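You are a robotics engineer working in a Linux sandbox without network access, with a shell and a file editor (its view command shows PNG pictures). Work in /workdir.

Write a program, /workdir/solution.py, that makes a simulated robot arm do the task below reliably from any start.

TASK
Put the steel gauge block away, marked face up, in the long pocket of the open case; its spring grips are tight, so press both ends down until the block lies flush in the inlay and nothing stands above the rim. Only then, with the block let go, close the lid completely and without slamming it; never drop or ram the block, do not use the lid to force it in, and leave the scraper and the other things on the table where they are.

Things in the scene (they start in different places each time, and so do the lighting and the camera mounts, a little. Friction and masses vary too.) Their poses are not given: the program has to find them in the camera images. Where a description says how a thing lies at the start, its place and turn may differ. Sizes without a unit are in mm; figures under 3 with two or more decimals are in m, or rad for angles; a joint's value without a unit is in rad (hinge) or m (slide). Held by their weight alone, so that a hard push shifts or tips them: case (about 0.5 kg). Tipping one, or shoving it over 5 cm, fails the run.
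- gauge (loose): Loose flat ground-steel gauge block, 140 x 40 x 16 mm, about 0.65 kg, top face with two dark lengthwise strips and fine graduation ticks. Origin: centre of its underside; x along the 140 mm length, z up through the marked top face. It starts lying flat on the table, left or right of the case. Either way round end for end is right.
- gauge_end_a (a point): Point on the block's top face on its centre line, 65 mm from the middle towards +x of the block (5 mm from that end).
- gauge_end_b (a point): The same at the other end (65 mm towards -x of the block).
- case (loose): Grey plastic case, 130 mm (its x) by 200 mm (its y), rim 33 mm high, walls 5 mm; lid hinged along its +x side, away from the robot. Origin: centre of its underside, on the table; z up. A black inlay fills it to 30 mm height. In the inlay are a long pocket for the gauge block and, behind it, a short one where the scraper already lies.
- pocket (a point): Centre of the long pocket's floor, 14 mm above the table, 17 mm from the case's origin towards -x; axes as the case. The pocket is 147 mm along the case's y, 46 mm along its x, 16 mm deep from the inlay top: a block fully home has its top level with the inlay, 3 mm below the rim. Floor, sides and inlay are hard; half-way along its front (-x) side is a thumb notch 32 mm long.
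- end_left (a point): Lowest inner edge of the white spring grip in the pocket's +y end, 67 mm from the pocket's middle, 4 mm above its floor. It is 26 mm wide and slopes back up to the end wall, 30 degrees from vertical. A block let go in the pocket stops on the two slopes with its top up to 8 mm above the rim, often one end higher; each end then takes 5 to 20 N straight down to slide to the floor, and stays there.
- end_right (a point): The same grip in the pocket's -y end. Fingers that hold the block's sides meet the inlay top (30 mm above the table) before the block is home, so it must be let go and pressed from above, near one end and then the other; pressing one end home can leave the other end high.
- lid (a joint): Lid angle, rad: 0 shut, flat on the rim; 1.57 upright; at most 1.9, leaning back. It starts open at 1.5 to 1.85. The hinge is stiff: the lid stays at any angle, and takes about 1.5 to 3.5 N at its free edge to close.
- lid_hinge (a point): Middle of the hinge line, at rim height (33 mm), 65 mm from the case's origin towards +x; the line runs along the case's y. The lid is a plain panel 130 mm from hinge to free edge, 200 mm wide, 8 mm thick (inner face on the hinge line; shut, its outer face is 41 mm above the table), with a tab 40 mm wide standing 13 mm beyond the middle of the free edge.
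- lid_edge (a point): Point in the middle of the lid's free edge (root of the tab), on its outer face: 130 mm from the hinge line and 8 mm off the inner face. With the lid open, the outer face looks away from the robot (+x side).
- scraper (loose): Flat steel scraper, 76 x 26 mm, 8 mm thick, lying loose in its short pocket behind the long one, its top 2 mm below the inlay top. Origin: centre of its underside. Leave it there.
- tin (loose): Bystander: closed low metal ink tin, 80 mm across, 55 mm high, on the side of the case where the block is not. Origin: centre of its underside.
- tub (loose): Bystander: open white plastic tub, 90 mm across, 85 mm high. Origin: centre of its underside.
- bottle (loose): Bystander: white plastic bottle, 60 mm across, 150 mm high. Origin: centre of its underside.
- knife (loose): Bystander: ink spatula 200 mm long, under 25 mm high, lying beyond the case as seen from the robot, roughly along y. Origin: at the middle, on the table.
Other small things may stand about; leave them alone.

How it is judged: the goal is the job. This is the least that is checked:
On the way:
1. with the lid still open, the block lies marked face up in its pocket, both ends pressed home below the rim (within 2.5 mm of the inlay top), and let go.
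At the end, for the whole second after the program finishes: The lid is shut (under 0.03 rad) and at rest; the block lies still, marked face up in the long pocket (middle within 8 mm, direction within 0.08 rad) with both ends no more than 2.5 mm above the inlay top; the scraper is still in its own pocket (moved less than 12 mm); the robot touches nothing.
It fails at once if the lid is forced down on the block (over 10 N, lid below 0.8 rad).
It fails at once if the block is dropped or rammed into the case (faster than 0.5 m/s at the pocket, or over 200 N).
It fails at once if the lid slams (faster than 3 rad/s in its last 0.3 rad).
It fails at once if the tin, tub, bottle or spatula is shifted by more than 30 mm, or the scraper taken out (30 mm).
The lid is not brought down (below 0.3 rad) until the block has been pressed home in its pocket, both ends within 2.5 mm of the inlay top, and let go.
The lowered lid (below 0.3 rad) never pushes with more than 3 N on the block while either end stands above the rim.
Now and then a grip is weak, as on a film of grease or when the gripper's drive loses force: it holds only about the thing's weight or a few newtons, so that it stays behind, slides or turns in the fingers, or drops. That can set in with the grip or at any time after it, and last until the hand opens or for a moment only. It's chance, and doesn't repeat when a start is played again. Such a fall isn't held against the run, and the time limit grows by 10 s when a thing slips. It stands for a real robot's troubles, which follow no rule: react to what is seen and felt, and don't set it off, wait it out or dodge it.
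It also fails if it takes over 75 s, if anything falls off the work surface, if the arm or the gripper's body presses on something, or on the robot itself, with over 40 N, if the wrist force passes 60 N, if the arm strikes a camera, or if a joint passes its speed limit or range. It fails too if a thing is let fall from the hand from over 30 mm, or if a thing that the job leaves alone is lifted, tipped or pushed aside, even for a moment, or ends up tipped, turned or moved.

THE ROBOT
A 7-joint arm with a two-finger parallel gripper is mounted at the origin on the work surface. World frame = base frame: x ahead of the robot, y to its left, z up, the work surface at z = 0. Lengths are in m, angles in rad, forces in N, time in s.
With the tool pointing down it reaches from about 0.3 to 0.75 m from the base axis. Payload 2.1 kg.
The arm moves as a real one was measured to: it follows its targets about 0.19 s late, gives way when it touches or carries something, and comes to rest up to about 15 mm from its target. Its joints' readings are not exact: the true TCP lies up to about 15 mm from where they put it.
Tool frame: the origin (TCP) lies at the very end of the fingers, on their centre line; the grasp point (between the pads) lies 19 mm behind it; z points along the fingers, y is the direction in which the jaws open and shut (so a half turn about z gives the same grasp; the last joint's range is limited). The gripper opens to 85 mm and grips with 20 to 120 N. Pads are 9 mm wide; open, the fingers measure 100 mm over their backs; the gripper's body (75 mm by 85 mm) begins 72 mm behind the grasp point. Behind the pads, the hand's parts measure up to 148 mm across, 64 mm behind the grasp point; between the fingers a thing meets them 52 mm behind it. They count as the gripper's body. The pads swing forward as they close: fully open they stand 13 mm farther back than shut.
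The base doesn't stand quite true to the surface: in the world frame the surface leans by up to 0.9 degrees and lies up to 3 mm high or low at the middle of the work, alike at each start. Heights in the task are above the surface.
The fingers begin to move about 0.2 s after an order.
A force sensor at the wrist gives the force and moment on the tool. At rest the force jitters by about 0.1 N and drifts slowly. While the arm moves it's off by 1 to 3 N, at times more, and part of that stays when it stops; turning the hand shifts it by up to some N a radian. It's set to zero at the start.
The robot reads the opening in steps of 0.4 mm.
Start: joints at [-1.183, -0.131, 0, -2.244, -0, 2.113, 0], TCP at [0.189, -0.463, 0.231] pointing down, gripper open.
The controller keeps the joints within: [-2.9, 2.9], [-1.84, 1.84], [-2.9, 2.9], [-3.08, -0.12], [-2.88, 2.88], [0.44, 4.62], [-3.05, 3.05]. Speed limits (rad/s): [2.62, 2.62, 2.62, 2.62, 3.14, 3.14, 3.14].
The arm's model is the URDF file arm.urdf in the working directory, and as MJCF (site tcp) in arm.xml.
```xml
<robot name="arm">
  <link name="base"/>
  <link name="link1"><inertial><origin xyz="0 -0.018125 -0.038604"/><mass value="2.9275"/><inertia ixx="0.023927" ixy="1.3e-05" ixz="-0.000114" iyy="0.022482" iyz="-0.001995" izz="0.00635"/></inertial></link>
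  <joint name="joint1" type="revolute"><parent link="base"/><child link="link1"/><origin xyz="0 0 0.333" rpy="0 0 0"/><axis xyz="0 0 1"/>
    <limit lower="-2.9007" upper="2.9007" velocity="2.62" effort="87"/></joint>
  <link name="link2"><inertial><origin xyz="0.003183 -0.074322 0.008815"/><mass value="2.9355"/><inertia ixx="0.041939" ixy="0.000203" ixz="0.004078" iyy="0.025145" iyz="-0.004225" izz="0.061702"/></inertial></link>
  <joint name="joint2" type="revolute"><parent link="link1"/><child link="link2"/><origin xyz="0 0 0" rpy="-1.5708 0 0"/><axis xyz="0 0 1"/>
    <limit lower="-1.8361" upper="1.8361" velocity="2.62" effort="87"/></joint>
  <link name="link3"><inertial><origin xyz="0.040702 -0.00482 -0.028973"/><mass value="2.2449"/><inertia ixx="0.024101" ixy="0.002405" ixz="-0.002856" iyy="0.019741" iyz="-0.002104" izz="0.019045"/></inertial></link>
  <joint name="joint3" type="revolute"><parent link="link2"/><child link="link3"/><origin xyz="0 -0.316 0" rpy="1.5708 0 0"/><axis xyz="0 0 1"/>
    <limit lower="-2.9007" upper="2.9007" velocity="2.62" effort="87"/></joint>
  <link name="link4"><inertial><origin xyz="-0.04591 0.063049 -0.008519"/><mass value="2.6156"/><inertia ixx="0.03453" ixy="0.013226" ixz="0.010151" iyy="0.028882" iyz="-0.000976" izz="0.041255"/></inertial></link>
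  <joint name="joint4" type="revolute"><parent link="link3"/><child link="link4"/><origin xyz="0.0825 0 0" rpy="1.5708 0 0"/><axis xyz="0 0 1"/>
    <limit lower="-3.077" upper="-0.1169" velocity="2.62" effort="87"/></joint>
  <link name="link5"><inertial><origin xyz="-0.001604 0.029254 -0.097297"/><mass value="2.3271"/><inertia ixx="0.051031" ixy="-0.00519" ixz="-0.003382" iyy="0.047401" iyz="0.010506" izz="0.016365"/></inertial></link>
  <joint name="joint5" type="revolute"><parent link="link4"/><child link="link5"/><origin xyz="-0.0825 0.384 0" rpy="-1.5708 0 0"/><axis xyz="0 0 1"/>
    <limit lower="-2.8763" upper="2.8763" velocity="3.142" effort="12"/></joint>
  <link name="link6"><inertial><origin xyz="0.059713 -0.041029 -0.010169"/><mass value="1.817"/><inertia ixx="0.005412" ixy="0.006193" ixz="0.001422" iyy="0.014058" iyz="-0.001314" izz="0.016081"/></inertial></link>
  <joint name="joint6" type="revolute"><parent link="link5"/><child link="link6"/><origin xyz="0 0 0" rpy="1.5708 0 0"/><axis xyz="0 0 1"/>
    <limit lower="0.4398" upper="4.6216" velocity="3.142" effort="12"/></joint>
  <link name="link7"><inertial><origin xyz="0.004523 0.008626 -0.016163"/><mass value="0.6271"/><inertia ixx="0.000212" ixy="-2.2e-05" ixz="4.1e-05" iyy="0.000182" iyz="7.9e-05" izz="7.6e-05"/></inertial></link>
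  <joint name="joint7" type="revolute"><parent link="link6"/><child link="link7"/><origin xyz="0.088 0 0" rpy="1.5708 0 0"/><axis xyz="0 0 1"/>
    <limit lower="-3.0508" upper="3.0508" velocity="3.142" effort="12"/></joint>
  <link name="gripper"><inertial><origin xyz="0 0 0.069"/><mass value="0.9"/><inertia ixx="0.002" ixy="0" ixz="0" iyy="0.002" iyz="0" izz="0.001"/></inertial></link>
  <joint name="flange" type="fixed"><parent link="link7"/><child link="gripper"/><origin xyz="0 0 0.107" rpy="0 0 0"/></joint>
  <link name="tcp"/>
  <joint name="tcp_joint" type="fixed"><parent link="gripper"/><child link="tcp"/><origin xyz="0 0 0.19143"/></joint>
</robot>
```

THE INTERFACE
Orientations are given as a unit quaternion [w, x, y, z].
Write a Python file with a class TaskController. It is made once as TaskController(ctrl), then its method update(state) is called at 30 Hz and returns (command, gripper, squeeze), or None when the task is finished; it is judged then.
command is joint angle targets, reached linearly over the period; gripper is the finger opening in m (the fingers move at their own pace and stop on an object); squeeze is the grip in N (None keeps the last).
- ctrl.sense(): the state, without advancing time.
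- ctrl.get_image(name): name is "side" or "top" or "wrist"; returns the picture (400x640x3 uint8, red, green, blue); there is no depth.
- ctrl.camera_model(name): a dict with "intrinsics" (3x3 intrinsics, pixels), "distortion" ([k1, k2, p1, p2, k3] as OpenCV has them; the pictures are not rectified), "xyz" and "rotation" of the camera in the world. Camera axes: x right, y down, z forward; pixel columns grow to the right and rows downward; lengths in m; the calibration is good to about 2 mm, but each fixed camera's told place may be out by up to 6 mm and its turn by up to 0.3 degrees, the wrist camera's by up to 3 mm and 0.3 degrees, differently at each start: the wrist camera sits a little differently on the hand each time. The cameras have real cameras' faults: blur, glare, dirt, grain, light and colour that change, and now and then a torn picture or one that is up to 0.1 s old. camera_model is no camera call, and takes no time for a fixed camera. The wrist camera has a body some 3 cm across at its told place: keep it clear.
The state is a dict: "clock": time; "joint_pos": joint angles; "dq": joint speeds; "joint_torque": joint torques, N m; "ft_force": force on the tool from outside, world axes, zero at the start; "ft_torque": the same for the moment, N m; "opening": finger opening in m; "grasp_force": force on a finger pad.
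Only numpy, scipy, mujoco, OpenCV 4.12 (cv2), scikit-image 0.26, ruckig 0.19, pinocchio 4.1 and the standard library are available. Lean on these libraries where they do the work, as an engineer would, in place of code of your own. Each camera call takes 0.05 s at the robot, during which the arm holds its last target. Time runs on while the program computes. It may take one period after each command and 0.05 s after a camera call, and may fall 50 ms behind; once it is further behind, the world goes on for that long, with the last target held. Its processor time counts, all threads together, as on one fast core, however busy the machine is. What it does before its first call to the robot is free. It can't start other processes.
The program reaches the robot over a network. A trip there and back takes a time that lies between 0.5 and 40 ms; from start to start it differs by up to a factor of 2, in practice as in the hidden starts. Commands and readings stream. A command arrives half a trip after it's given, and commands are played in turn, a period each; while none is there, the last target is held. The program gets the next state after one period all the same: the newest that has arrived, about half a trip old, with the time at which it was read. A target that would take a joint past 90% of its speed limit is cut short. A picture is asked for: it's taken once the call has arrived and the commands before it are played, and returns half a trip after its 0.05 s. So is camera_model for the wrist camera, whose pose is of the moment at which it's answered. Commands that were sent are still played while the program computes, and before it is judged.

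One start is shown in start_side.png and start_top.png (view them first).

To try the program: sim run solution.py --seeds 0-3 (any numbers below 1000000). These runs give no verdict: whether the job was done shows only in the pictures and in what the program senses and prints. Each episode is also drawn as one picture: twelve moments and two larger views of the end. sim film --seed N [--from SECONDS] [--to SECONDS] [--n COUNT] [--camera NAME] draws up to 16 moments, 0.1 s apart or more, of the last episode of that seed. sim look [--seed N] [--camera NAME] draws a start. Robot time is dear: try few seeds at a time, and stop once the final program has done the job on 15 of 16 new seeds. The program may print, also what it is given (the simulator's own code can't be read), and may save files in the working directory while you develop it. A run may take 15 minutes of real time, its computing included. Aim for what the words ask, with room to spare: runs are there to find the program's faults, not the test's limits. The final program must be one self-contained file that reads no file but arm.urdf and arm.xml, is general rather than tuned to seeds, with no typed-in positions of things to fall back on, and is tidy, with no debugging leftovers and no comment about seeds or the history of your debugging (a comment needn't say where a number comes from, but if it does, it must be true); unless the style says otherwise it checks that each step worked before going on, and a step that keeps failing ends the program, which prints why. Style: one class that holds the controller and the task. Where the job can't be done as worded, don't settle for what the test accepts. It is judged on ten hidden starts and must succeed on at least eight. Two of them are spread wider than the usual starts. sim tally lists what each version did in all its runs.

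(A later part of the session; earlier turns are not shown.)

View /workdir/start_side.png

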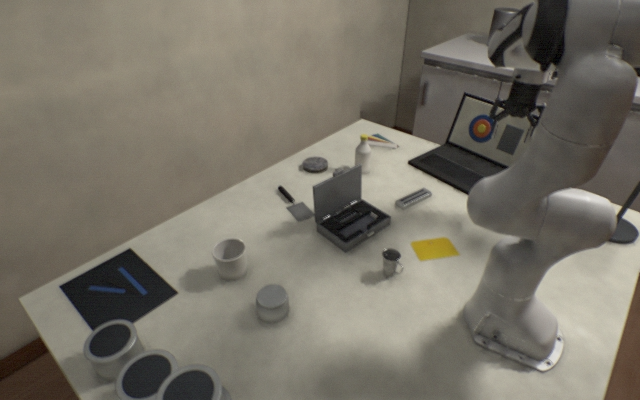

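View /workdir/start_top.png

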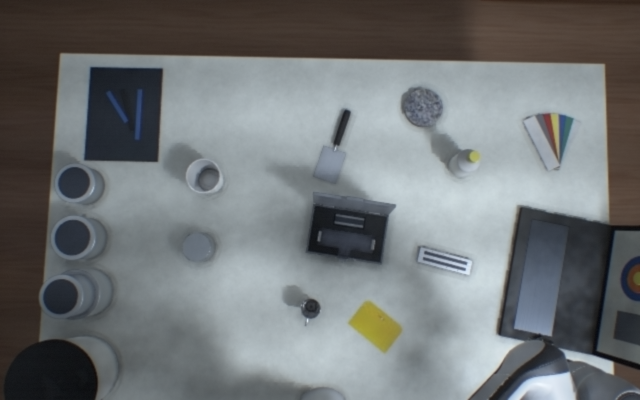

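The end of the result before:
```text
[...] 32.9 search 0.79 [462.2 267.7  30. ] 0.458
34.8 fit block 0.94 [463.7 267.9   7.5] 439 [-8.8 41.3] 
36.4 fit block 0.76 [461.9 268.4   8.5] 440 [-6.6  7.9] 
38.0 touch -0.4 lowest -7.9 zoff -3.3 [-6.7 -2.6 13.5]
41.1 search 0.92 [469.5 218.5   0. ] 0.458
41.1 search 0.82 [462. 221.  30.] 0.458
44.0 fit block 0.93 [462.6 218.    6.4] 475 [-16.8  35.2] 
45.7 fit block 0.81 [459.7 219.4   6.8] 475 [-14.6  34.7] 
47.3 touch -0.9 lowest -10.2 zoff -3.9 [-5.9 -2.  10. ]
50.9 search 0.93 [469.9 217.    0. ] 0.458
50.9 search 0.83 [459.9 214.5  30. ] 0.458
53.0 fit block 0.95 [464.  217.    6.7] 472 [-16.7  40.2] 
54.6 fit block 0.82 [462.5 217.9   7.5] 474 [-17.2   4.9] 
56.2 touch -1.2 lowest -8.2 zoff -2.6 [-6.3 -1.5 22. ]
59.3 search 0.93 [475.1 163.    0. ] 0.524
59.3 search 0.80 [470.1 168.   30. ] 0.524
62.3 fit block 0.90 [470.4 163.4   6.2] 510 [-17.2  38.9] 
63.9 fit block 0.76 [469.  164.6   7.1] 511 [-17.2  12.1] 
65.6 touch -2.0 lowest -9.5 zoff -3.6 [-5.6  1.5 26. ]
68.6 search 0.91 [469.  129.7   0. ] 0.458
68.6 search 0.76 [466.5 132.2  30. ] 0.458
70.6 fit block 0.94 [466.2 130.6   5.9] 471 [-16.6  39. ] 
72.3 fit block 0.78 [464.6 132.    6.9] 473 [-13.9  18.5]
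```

```bash
cd /workdir; cat > lg.py <<'E'
import pickle,sys,numpy as np,mujoco
from scipy.spatial.transform import Rotation as R
np.set_printoptions(precision=1,suppress=True,linewidth=220,sign=' ')
m=mujoco.MjModel.from_xml_path('arm.xml');d=mujoco.MjData(m)
def fk(q):
    d.qpos[:]=q;mujoco.mj_kinematics(m,d);return d.site_xpos[0].copy()*1000
D=pickle.load(open(f'data/r_{sys.argv[1]}.pkl','rb'));a,b,n=float(sys.argv[2]),float(sys.argv[3]),int(sys.argv[4])
f=lambda v,w=5,p=1:' '.join(f'%{w}.{p}f'%x for x in v)
for l in [l for l in D['log'] if a<=l['clock']<=b][::n]:
    print('%.2f'%l['clock'],f(fk(l['joint_pos']),6),'|',f(fk(l['joint_pos'])-fk(l['ref']),4),'|',f((l['joint_pos']-l['ref'])*1000,3,0),'|',f(l['ft_force']),'| %.1f %.0f'%(l['opening']*1000,l['grasp_force']),l['where'][-26:])
E
python lg.py 4178_19 0 11.5 5;python lg.py 4178_19 11.5 14.4 2
cat > vw.py <<'E'
import pickle,sys,numpy as np,cv2,solution as S
T=S.TaskController.__new__(S.TaskController)
E={'block':T.edge_points(S.BLOCK_EDGES),'rim':T.edge_points(S.RIM_EDGES),'case':T.edge_points(S.RIM_EDGES+S.GRIP_EDGES)}
def draw(D,i):
    v=D['views'][i];im=v['image'].astype(np.float32);im=cv2.cvtColor(np.clip(im*220/np.percentile(im,95),0,255).astype(np.uint8),cv2.COLOR_GRAY2BGR)
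    im=cv2.resize(im[:,130:490],None,fx=1.5,fy=1.5,interpolation=cv2.INTER_CUBIC);T.mount=D['mount'];T.state=v['state'];T.block_edges=E['block'];txt='%.1f'%v['state']['clock']
    fs=[f for f in D['fits'] if f['view']==i]
    for f in fs[-2:]:
        T.held=f['held'];txt+=' %s %.2f'%(f['kind'],f['q'])
        for u in T.project(v,T.apply(f['frame'],T.visible(v,f['frame'],E[f['kind']])[:,:3])): cv2.circle(im,tuple(np.rint(((u-[130,0]+.5)*1.5-.5)*8).astype(int)),6,(0,0,255),-1,cv2.LINE_AA,3)
    cv2.putText(im,txt,(5,20),0,.6,(0,255,255),2);return im
if __name__=='__main__':
    ims=[]
    for a in sys.argv[1:]:
        n,ix=a.split(':');D=pickle.load(open(f'data/r_{n}.pkl','rb'))
        ims+=[draw(D,i) for i in (map(int,ix.split(',')) if ix else range(1,len(D['views'])))]
    ims+=[ims[0]*0]*(-len(ims)%4);cv2.imwrite('m.png',np.vstack([np.hstack(ims[i:i+4]) for i in range(0,len(ims),4)]))
E
python vw.py 4178_19:1,2,3,4
```

View /workdir/m.png

```text
0.01  189.7 -463.1  232.2 | -0.0 -0.0  0.0 |  -0  -0  -0   0  -0  -0   0 |   0.1  -0.0  -0.1 | 85.4 0 re_case/travel/move/follow
1.22  189.9 -463.1  232.3 | -0.3 -0.7  0.1 |  -1  -0   0  -0  -0   2   2 |  -0.3  -0.9   0.1 | 85.4 0 re_case/travel/move/follow
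1.38  196.3 -453.8  232.5 | -0.8 -2.0  0.5 |  -3   3  -0   5  -0  -1   8 |  -0.0  -0.8   0.4 | 85.0 0 re_case/travel/move/follow
1.55  216.4 -423.1  232.0 | -0.4 -2.0  0.8 |  -3   5   0   8  -0  -4  11 |  -0.9  -0.5   0.2 | 85.0 0 re_case/travel/move/follow
1.72  251.2 -369.8  230.9 |  0.3 -1.5  1.0 |  -2   3   1   5  -0  -2  10 |  -1.2  -1.2  -0.4 | 85.0 0 re_case/travel/move/follow
1.88  297.0 -297.3  229.3 |  0.2 -0.3  1.1 |  -1  -2   1   1  -0  -0   6 |  -0.9   1.4   1.9 | 85.0 0 re_case/travel/move/follow
2.05  348.8 -214.5  227.1 | -0.9  0.6  0.9 |  -0  -6   1  -3  -0  -1   3 |   0.0   1.4   0.4 | 85.0 0 re_case/travel/move/follow
2.22  401.6 -132.7  223.4 | -1.4 -0.2 -0.8 |   0  -4  -2  -7  -0   4  -2 |   1.6   2.4  -1.5 | 85.0 0 re_case/travel/move/follow
2.38  449.7  -61.0  220.8 | -0.6 -2.0 -1.7 |  -1   3  -3  -1  -0   2  -9 |   0.6   2.8   0.8 | 85.0 0 re_case/travel/move/follow
2.55  487.8   -4.4  220.0 |  1.4 -1.3 -1.1 |   1   6  -3   3  -0   2 -12 |   0.2   3.0  -0.9 | 85.0 0 re_case/travel/move/follow
2.72  509.4   32.1  219.7 |  1.1  1.1 -0.6 |   4   3  -2   2  -0   3 -11 |   0.2   1.9   0.5 | 85.0 0 re_case/travel/move/follow
2.88  516.3   46.0  219.8 | -0.6  1.7 -0.2 |   4  -1  -0  -2  -0   1  -8 |  -0.7   2.4   0.1 | 85.0 0 re_case/travel/move/follow
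3.05  516.9   45.3  219.9 | -0.9 -0.2  0.1 |  -0  -3   0  -3  -0   1  -4 |  -0.8   1.0   0.0 | 85.0 0 re_case/travel/move/follow
3.22  517.3   44.9  207.4 | -0.5 -0.6  6.0 |  -1  -8   0   7  -0 -16  -2 |  -0.3   1.6   2.2 | 85.0 0 re_case/travel/move/follow
3.38  517.6   45.6  157.0 | -0.2 -0.0  1.7 |  -0  -4   0   0   0  -3  -2 |  -0.8   0.3  -0.7 | 85.0 0 re_case/travel/move/follow
3.55  516.0   45.5  114.3 | -1.8 -0.1 -8.7 |   0  15   0  -5   0  13  -2 |  -1.1   1.6  -3.6 | 85.0 0 re_case/travel/move/follow
3.72  517.7   45.7  117.0 | -0.1  0.1 -3.0 |   0   7   0   0   0   4  -2 |  -0.6   1.4   0.0 | 85.0 0 measure_case/locate/settle
3.88  518.7   45.7  125.1 |  0.9  0.2  5.1 |   0 -10   0   1   0  -6  -1 |  -1.0   1.4   0.9 | 85.0 0 measure_case/locate/settle
4.05  516.6   45.5  121.5 | -1.2 -0.0  1.5 |  -0  -5   0  -2   0  -5  -1 |  -1.0   1.8  -0.0 | 85.0 0 measure_case/locate/settle
4.22  516.3   45.5  117.6 | -1.5 -0.0 -2.4 |  -0   3   0  -2   0   1  -1 |  -0.7   1.3  -0.3 | 85.0 0 measure_case/locate/settle
4.38  516.9   45.6  118.6 | -0.8  0.0 -1.4 |  -0   2   0  -1   0   1  -1 |  -0.8   1.6   0.1 | 85.0 0 measure_case/locate/settle
4.55  517.6   45.6  120.2 | -0.1  0.1  0.2 |   0  -1   0  -1   0   1  -1 |  -0.7   1.4   0.2 | 85.0 0 measure_case/locate/settle
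4.91  517.8   45.7  120.4 |  0.0  0.1 -0.6 |   0   0   0  -2   0   3  -1 |  -0.9   1.4  -0.8 | 85.0 0 e_block/travel/move/follow
5.08  517.4   45.6  139.6 | -0.4  0.0 -7.0 |  -0  11   0  -6   0  16  -1 |  -1.4   1.7  -2.7 | 73.0 0 e_block/travel/move/follow
5.24  517.8   45.6  193.7 |  0.1  0.1  0.0 |   0   1   0   1  -0  -1  -1 |  -0.2   2.4   0.1 | 59.9 0 e_block/travel/move/follow
5.41  518.4   45.7  228.4 |  0.6  0.1  9.4 |   0 -14   0   8  -0 -14  -1 |  -1.3   1.1   2.7 | 59.9 0 e_block/travel/move/follow
5.58  516.8   45.6  219.9 | -1.0 -0.4 -0.1 |  -1  -2   0  -2  -0  -1  -1 |  -0.3   1.2  -0.5 | 59.9 0 e_block/travel/move/follow
5.74  516.0   51.1  214.6 | -1.3 -1.9 -5.4 |  -3   7   0  -4  -0   4  -6 |  -1.1   0.9  -0.7 | 59.9 0 e_block/travel/move/follow
5.91  516.7   71.7  219.8 |  0.7 -1.2 -0.2 |  -3   0   0  -1   0   3  -8 |  -1.3   1.3  -0.4 | 59.9 0 e_block/travel/move/follow
6.08  514.2  107.0  222.8 |  0.5 -0.2  2.8 |  -1  -6   0  -1   1   0  -6 |  -0.1  -0.2   1.4 | 59.9 0 e_block/travel/move/follow
6.24  509.8  152.8  220.9 | -0.9 -0.3  0.9 |  -1  -5   0  -5   2   2  -4 |  -0.8   2.1   0.8 | 59.9 0 e_block/travel/move/follow
6.41  507.1  205.6  219.1 | -0.2 -0.2 -0.9 |  -2  -1   0  -5   4   5  -3 |   0.3   2.3   0.8 | 59.9 0 e_block/travel/move/follow
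6.58  504.2  258.7  219.6 |  0.4  0.1 -0.4 |  -1   0   0  -2   2   4   2 |  -1.1   2.2   0.7 | 59.9 0 e_block/travel/move/follow
6.74  500.9  305.5  220.6 |  0.2  0.5  0.6 |   0  -1   0  -0   1   1   7 |  -0.0   0.8   1.0 | 59.9 0 e_block/travel/move/follow
6.91  498.2  340.7  220.7 | -0.3  0.7  0.7 |   1  -1   0  -0   0   0   9 |  -0.7   1.9  -0.5 | 59.9 0 e_block/travel/move/follow
7.08  496.7  361.4  220.1 | -0.5  0.8  0.1 |   1  -0   0   0   1   0   8 |   0.1   2.0   0.7 | 59.9 0 e_block/travel/move/follow
7.24  496.5  368.5  220.0 | -0.2  0.4 -0.0 |   0   0   0   0   1   0   5 |   0.1   1.3  -0.3 | 59.9 0 e_block/travel/move/follow
7.41  496.6  368.8  220.1 | -0.0  0.0  0.2 |  -0  -0   0  -0   1   0   2 |   0.1   0.9   0.2 | 59.9 0 e_block/travel/move/follow
7.58  496.3  368.7  207.7 | -0.3 -0.1  6.2 |  -0  -6   0   9   1 -16   1 |  -0.3   1.1   2.6 | 59.9 0 e_block/travel/move/follow
7.74  496.6  369.0  157.4 | -0.0  0.3  2.1 |   0  -2   0   2   1  -4  -0 |  -0.3   0.3   1.4 | 59.9 0 e_block/travel/move/follow
7.91  495.5  368.3  114.1 | -1.1 -0.4 -8.9 |   0  14   0  -3   0  11  -1 |  -0.2   1.0  -2.7 | 59.9 0 e_block/travel/move/follow
8.07  496.5  369.0  116.9 | -0.1  0.3 -3.1 |   0   6   0   1   0   3  -2 |  -0.3   1.7   0.4 | 59.9 0 locate_block/locate/settle
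8.24  497.1  369.5  125.4 |  0.5  0.8  5.4 |   0  -8   0   2   0  -6  -1 |   0.0   1.3   0.8 | 59.9 0 locate_block/locate/settle
8.41  495.5  368.3  121.6 | -1.1 -0.4  1.6 |   0  -4   0  -1   0  -5  -1 |   0.5   1.1   0.2 | 59.9 0 locate_block/locate/settle
8.57  495.3  368.2  117.5 | -1.3 -0.6 -2.5 |   0   3   0  -1   0  -0  -1 |   0.3   1.2  -0.4 | 59.9 0 locate_block/locate/settle
8.74  495.8  368.6  118.5 | -0.8 -0.1 -1.5 |   0   2   0  -1   0   0  -1 |   0.2   1.1  -0.1 | 59.9 0 locate_block/locate/settle
8.91  496.3  368.9  120.1 | -0.3  0.2  0.1 |   0  -1   0  -1   0   0  -1 |  -0.1   1.2   0.1 | 59.9 0 locate_block/locate/settle
9.20  496.2  368.9  119.9 | -0.4  0.1  1.0 |   0  -2   0  -0   0  -2  -1 |   0.3   1.3   1.2 | 59.9 0 ing_block/pick/move/follow
9.37  498.0  369.3   99.1 | -0.3  0.2  6.3 |   0 -11   0   1   1 -11   0 |  -0.1   0.5   2.1 | 59.9 0 ing_block/pick/move/follow
9.53  500.8  368.7   52.0 |  0.1 -0.9 -2.7 |  -1   4   0  -2  -0   7  -1 |  -0.1   1.4  -2.3 | 59.9 0 ing_block/pick/move/follow
9.70  500.6  368.6   37.3 | -0.6 -1.1 -8.3 |  -1  15   0  -1   0  12  -1 |   0.4   1.0  -0.9 | 59.9 0 locate_block/locate/settle
9.87  502.5  370.0   47.5 |  1.3  0.3  1.9 |  -1  -2   0   2   0  -1  -1 |   0.5   1.1   0.5 | 59.9 0 locate_block/locate/settle
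10.03  502.3  369.8   49.3 |  1.1  0.1  3.7 |  -1  -6   0   1   0  -4  -1 |   0.5   1.2   0.2 | 59.9 0 locate_block/locate/settle
10.20  500.6  368.6   44.9 | -0.7 -1.1 -0.7 |  -1   0   0  -1   0  -2  -1 |   0.5   1.2   0.2 | 59.9 0 locate_block/locate/settle
10.37  500.7  368.7   43.7 | -0.5 -1.0 -1.9 |  -1   3   0  -1   0   0  -1 |   0.4   1.1   0.0 | 59.9 0 locate_block/locate/settle
10.53  501.1  369.1   45.0 | -0.1 -0.6 -0.6 |  -1   1   0  -1   0   0  -1 |   0.4   1.1  -0.1 | 59.9 0 locate_block/locate/settle
10.77  501.1  369.3   45.2 |  0.1 -0.5  0.8 |  -1  -2   0   0   0  -2  -1 |   0.5   1.3   0.9 | 59.9 0 ing_block/pick/move/follow
10.93  498.6  370.3   31.8 |  0.2  0.2  1.3 |  -0  -2   0   0   1  -2   1 |   0.2   1.4  -0.5 | 59.9 0 lock/pick/touch/touch/wait
11.10  497.3  370.5   26.7 | -0.9  0.4 -2.6 |   1   4   0  -1   1   4   1 |   0.2   1.2   0.1 | 59.9 0 ing_block/pick/touch/touch
11.27  497.7  370.7   27.3 | -0.6  0.6  0.2 |   1  -1   0  -1   1   0   1 |   0.5   1.3   0.3 | 59.9 0 ing_block/pick/touch/touch
11.43  497.6  370.4   25.0 | -0.6  0.3  2.0 |   1  -5   0  -1   1  -4   1 |   0.0   1.0   0.1 | 59.9 0 ing_block/pick/touch/touch
11.50  497.7  370.4   23.1 | -0.5  0.3  1.8 |   1  -4   0  -1   1  -3   1 |   0.3   1.0   0.1 | 59.9 0 ing_block/pick/touch/touch
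11.57  497.7  370.3   20.8 | -0.5  0.2  1.2 |   1  -3   0  -2   1  -1   1 |   0.2   1.1  -0.0 | 59.9 0 ing_block/pick/touch/touch
11.63  497.6  370.3   18.3 | -0.6  0.2  0.4 |   1  -2   0  -2   1   0   1 |  -0.1   1.1   0.0 | 59.9 0 ing_block/pick/touch/touch
11.70  497.4  370.2   15.9 | -0.8  0.1 -0.3 |   1  -0   0  -2   1   1   0 |  -0.1   1.0  -0.4 | 59.9 0 ing_block/pick/touch/touch
11.77  497.4  370.1   13.9 | -0.8  0.0 -0.7 |   1   0   0  -2   1   1   0 |   0.3   1.2   0.0 | 59.9 0 ing_block/pick/touch/touch
11.83  497.5  370.2   12.1 | -0.7  0.1 -0.8 |   1   1   0  -1   0   1   0 |   0.1   1.1   0.2 | 59.9 0 ing_block/pick/touch/touch
11.90  497.7  370.3   10.7 | -0.6  0.2 -0.6 |   1   1   0  -0   0   0   0 |   0.2   1.3   0.4 | 59.9 0 ing_block/pick/touch/touch
11.97  497.8  370.4    9.4 | -0.4  0.3 -0.2 |   1   0   0  -0   1  -0   0 |   0.5   0.8   0.2 | 59.9 0 ing_block/pick/touch/touch
12.03  497.9  370.4    8.2 | -0.3  0.3  0.2 |   1  -1   0  -0   1  -0   0 |   0.6   1.0   0.3 | 59.9 0 ing_block/pick/touch/touch
12.10  497.9  370.4    6.7 | -0.4  0.3  0.5 |   0  -1   0  -1   1  -0  -0 |   0.6   1.4  -0.2 | 59.9 0 ing_block/pick/touch/touch
12.17  497.9  370.3    5.2 | -0.4  0.2  0.6 |   0  -2   0  -1   1  -0  -0 |   0.3   1.3  -0.1 | 59.9 0 ing_block/pick/touch/touch
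12.23  497.8  370.2    3.5 | -0.5  0.1  0.5 |   0  -2   0  -1   1  -0  -0 |   0.0   1.5   0.2 | 59.9 0 ing_block/pick/touch/touch
12.30  497.7  370.2    1.6 | -0.5  0.1  0.4 |   0  -2   0  -1   1  -0  -0 |   0.4   1.2   0.4 | 59.9 0 ing_block/pick/touch/touch
12.37  498.2  370.5    1.2 | -0.1  0.4  0.3 |   0  -1   0  -1   0   1  -0 |   0.8   1.9   1.1 | 59.9 0 ing_block/pick/move/follow
12.43  498.7  370.7    1.1 |  0.5  0.6  0.1 |   0   0   0   0   0   2  -0 |  -2.8  -0.8   4.6 | 59.9 2 ing_block/pick/move/follow
12.50  499.0  370.8    2.1 |  0.8  0.7 -1.3 |   0   4   0   1  -0   5  -0 |   0.0   1.1  -0.6 | 59.9 0 ing_block/pick/move/follow
12.57  498.9  370.8    5.5 |  1.0  0.7 -2.4 |  -0   7   0   3  -0   6  -0 |   0.3   1.3  -0.2 | 59.9 0 ing_block/pick/move/follow
12.63  498.9  370.7   10.2 |  1.1  0.6 -1.4 |  -0   5   0   3  -0   3  -0 |   0.1   1.4   1.1 | 59.9 0 bring_block/pick/settle
12.70  498.9  370.6   13.0 |  1.1  0.6  0.5 |  -0   1   0   3  -0  -1  -0 |   0.1   1.2   1.5 | 59.9 0 bring_block/pick/settle
12.77  498.9  370.6   13.3 |  1.1  0.6  0.8 |  -0   0   0   3  -0  -1  -0 |   0.1   1.0   0.1 | 59.9 0 bring_block/pick/settle
12.83  498.5  370.3   12.9 |  0.7  0.3  0.5 |  -0   0   0   2  -0  -1  -0 |   0.2   1.3  -0.0 | 59.9 0 bring_block/pick/settle
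12.90  498.0  369.9   12.6 |  0.2 -0.1  0.1 |  -0   0   0   1  -0  -1  -0 |   0.5   1.4  -0.0 | 59.9 0 bring_block/pick/settle
12.97  497.7  369.7   12.3 | -0.1 -0.3 -0.2 |  -0   0   0   0  -0  -1  -0 |   0.3   1.2   0.0 | 59.9 0 bring_block/pick/wait
13.03  497.6  369.7   12.2 | -0.2 -0.3 -0.3 |  -0   0   0   0  -0  -1  -0 |   0.4   1.2   0.0 | 59.9 0 bring_block/pick/wait
13.10  497.6  369.7   12.2 | -0.2 -0.3 -0.2 |  -0   0   0   0  -0  -1  -0 |   0.3   1.2  -0.1 | 59.9 0 bring_block/pick/wait
13.17  497.6  369.7   12.2 | -0.2 -0.3 -0.3 |  -0   0   0   0  -0  -1  -0 |   0.2   1.4   0.1 | 59.9 0 bring_block/pick/wait
13.23  497.6  369.7   12.2 | -0.2 -0.3 -0.3 |  -0   0   0   0  -0  -1   0 |   0.4   1.1  -0.0 | 52.9 0 bring_block/pick/wait
13.30  497.6  369.7   12.2 | -0.2 -0.3 -0.3 |  -0   0   0   0  -0  -1   0 |   0.3   1.3   0.1 | 42.7 0 bring_block/pick/wait
13.37  498.2  370.3   13.4 |  0.4  0.3  0.9 |  -0  -1   0   0  -1  -0   0 |  -0.1   0.2   3.6 | 34.3 97 bring_block/pick/wait
13.43  498.2  370.3   13.5 |  0.4  0.3  1.0 |  -0  -2   0   0  -1  -0  -0 |   0.4   1.5  -0.7 | 33.9 102 bring_block/pick/wait
13.50  498.2  370.3   13.5 |  0.4  0.3  1.0 |  -0  -1   0   0  -1  -0  -0 |   0.2   0.9   0.6 | 33.9 102 bring_block/pick/wait
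13.57  498.2  370.3   13.5 |  0.4  0.3  1.0 |  -0  -1   0   0  -1  -0  -0 |   0.2   1.0   0.8 | 33.9 102 bring_block/pick/wait
13.63  498.2  370.3   13.5 |  0.4  0.3  1.0 |  -0  -1   0   0  -1  -0  -0 |   0.1   0.9   0.8 | 33.9 102 bring_block/pick/wait
13.70  498.2  370.3   13.5 |  0.4  0.3  1.0 |  -0  -1   0   0  -1  -0   0 |   0.1   1.0   0.9 | 33.9 102 ock/find_block/move/follow
13.77  498.2  370.3   13.5 |  0.4  0.3  1.0 |  -0  -1   0   0  -1  -0  -0 |   0.1   1.0   1.0 | 33.9 102 ock/find_block/move/follow
13.83  498.2  370.3   13.5 |  0.4  0.3  0.3 |  -0  -0   0   0  -1   1   0 |   0.7   1.2  -0.8 | 33.9 102 ock/find_block/move/follow
13.90  497.7  369.9   14.1 | -0.1 -0.1 -3.9 |  -0   8   0   1  -1   6   0 |   0.7   1.5  -7.9 | 33.9 101 ock/find_block/move/follow
13.97  496.1  368.6   17.6 | -1.7 -1.4 -10.9 |  -0  20   0  -0  -2  13   1 |  -0.1   1.5  -9.8 | 33.9 101 ock/find_block/move/follow
14.03  494.8  367.4   28.0 | -3.0 -2.6 -17.4 |  -0  30   0  -1  -2  19   2 |   0.1   0.7 -10.7 | 33.9 101 ock/find_block/move/follow
14.10  494.5  366.9   46.6 | -3.3 -3.1 -20.8 |  -1  35   0  -3  -3  22   3 |  -0.2   1.2  -9.8 | 33.9 101 ock/find_block/move/follow
14.17  495.2  367.0   72.8 | -2.6 -3.0 -20.0 |  -1  33   0  -3  -4  20   4 |   0.9   1.1  -6.5 | 33.9 101 ock/find_block/move/follow
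14.23  496.6  367.6  103.7 | -1.2 -2.4 -15.3 |  -1  26   0  -1  -5  13   5 |  -0.4   0.8  -4.7 | 33.9 101 ock/find_block/move/follow
14.30  497.9  368.2  135.0 |  0.1 -1.8 -8.5 |  -1  16   0   2  -6   4   5 |   0.8   1.4  -4.3 | 33.9 101 ock/find_block/move/follow
14.37  498.6  368.4  162.1 |  0.8 -1.6 -1.7 |  -1   5   0   4  -6  -4   5 |   0.2   1.2  -1.9 | 33.9 102 ock/find_block/move/follow
```

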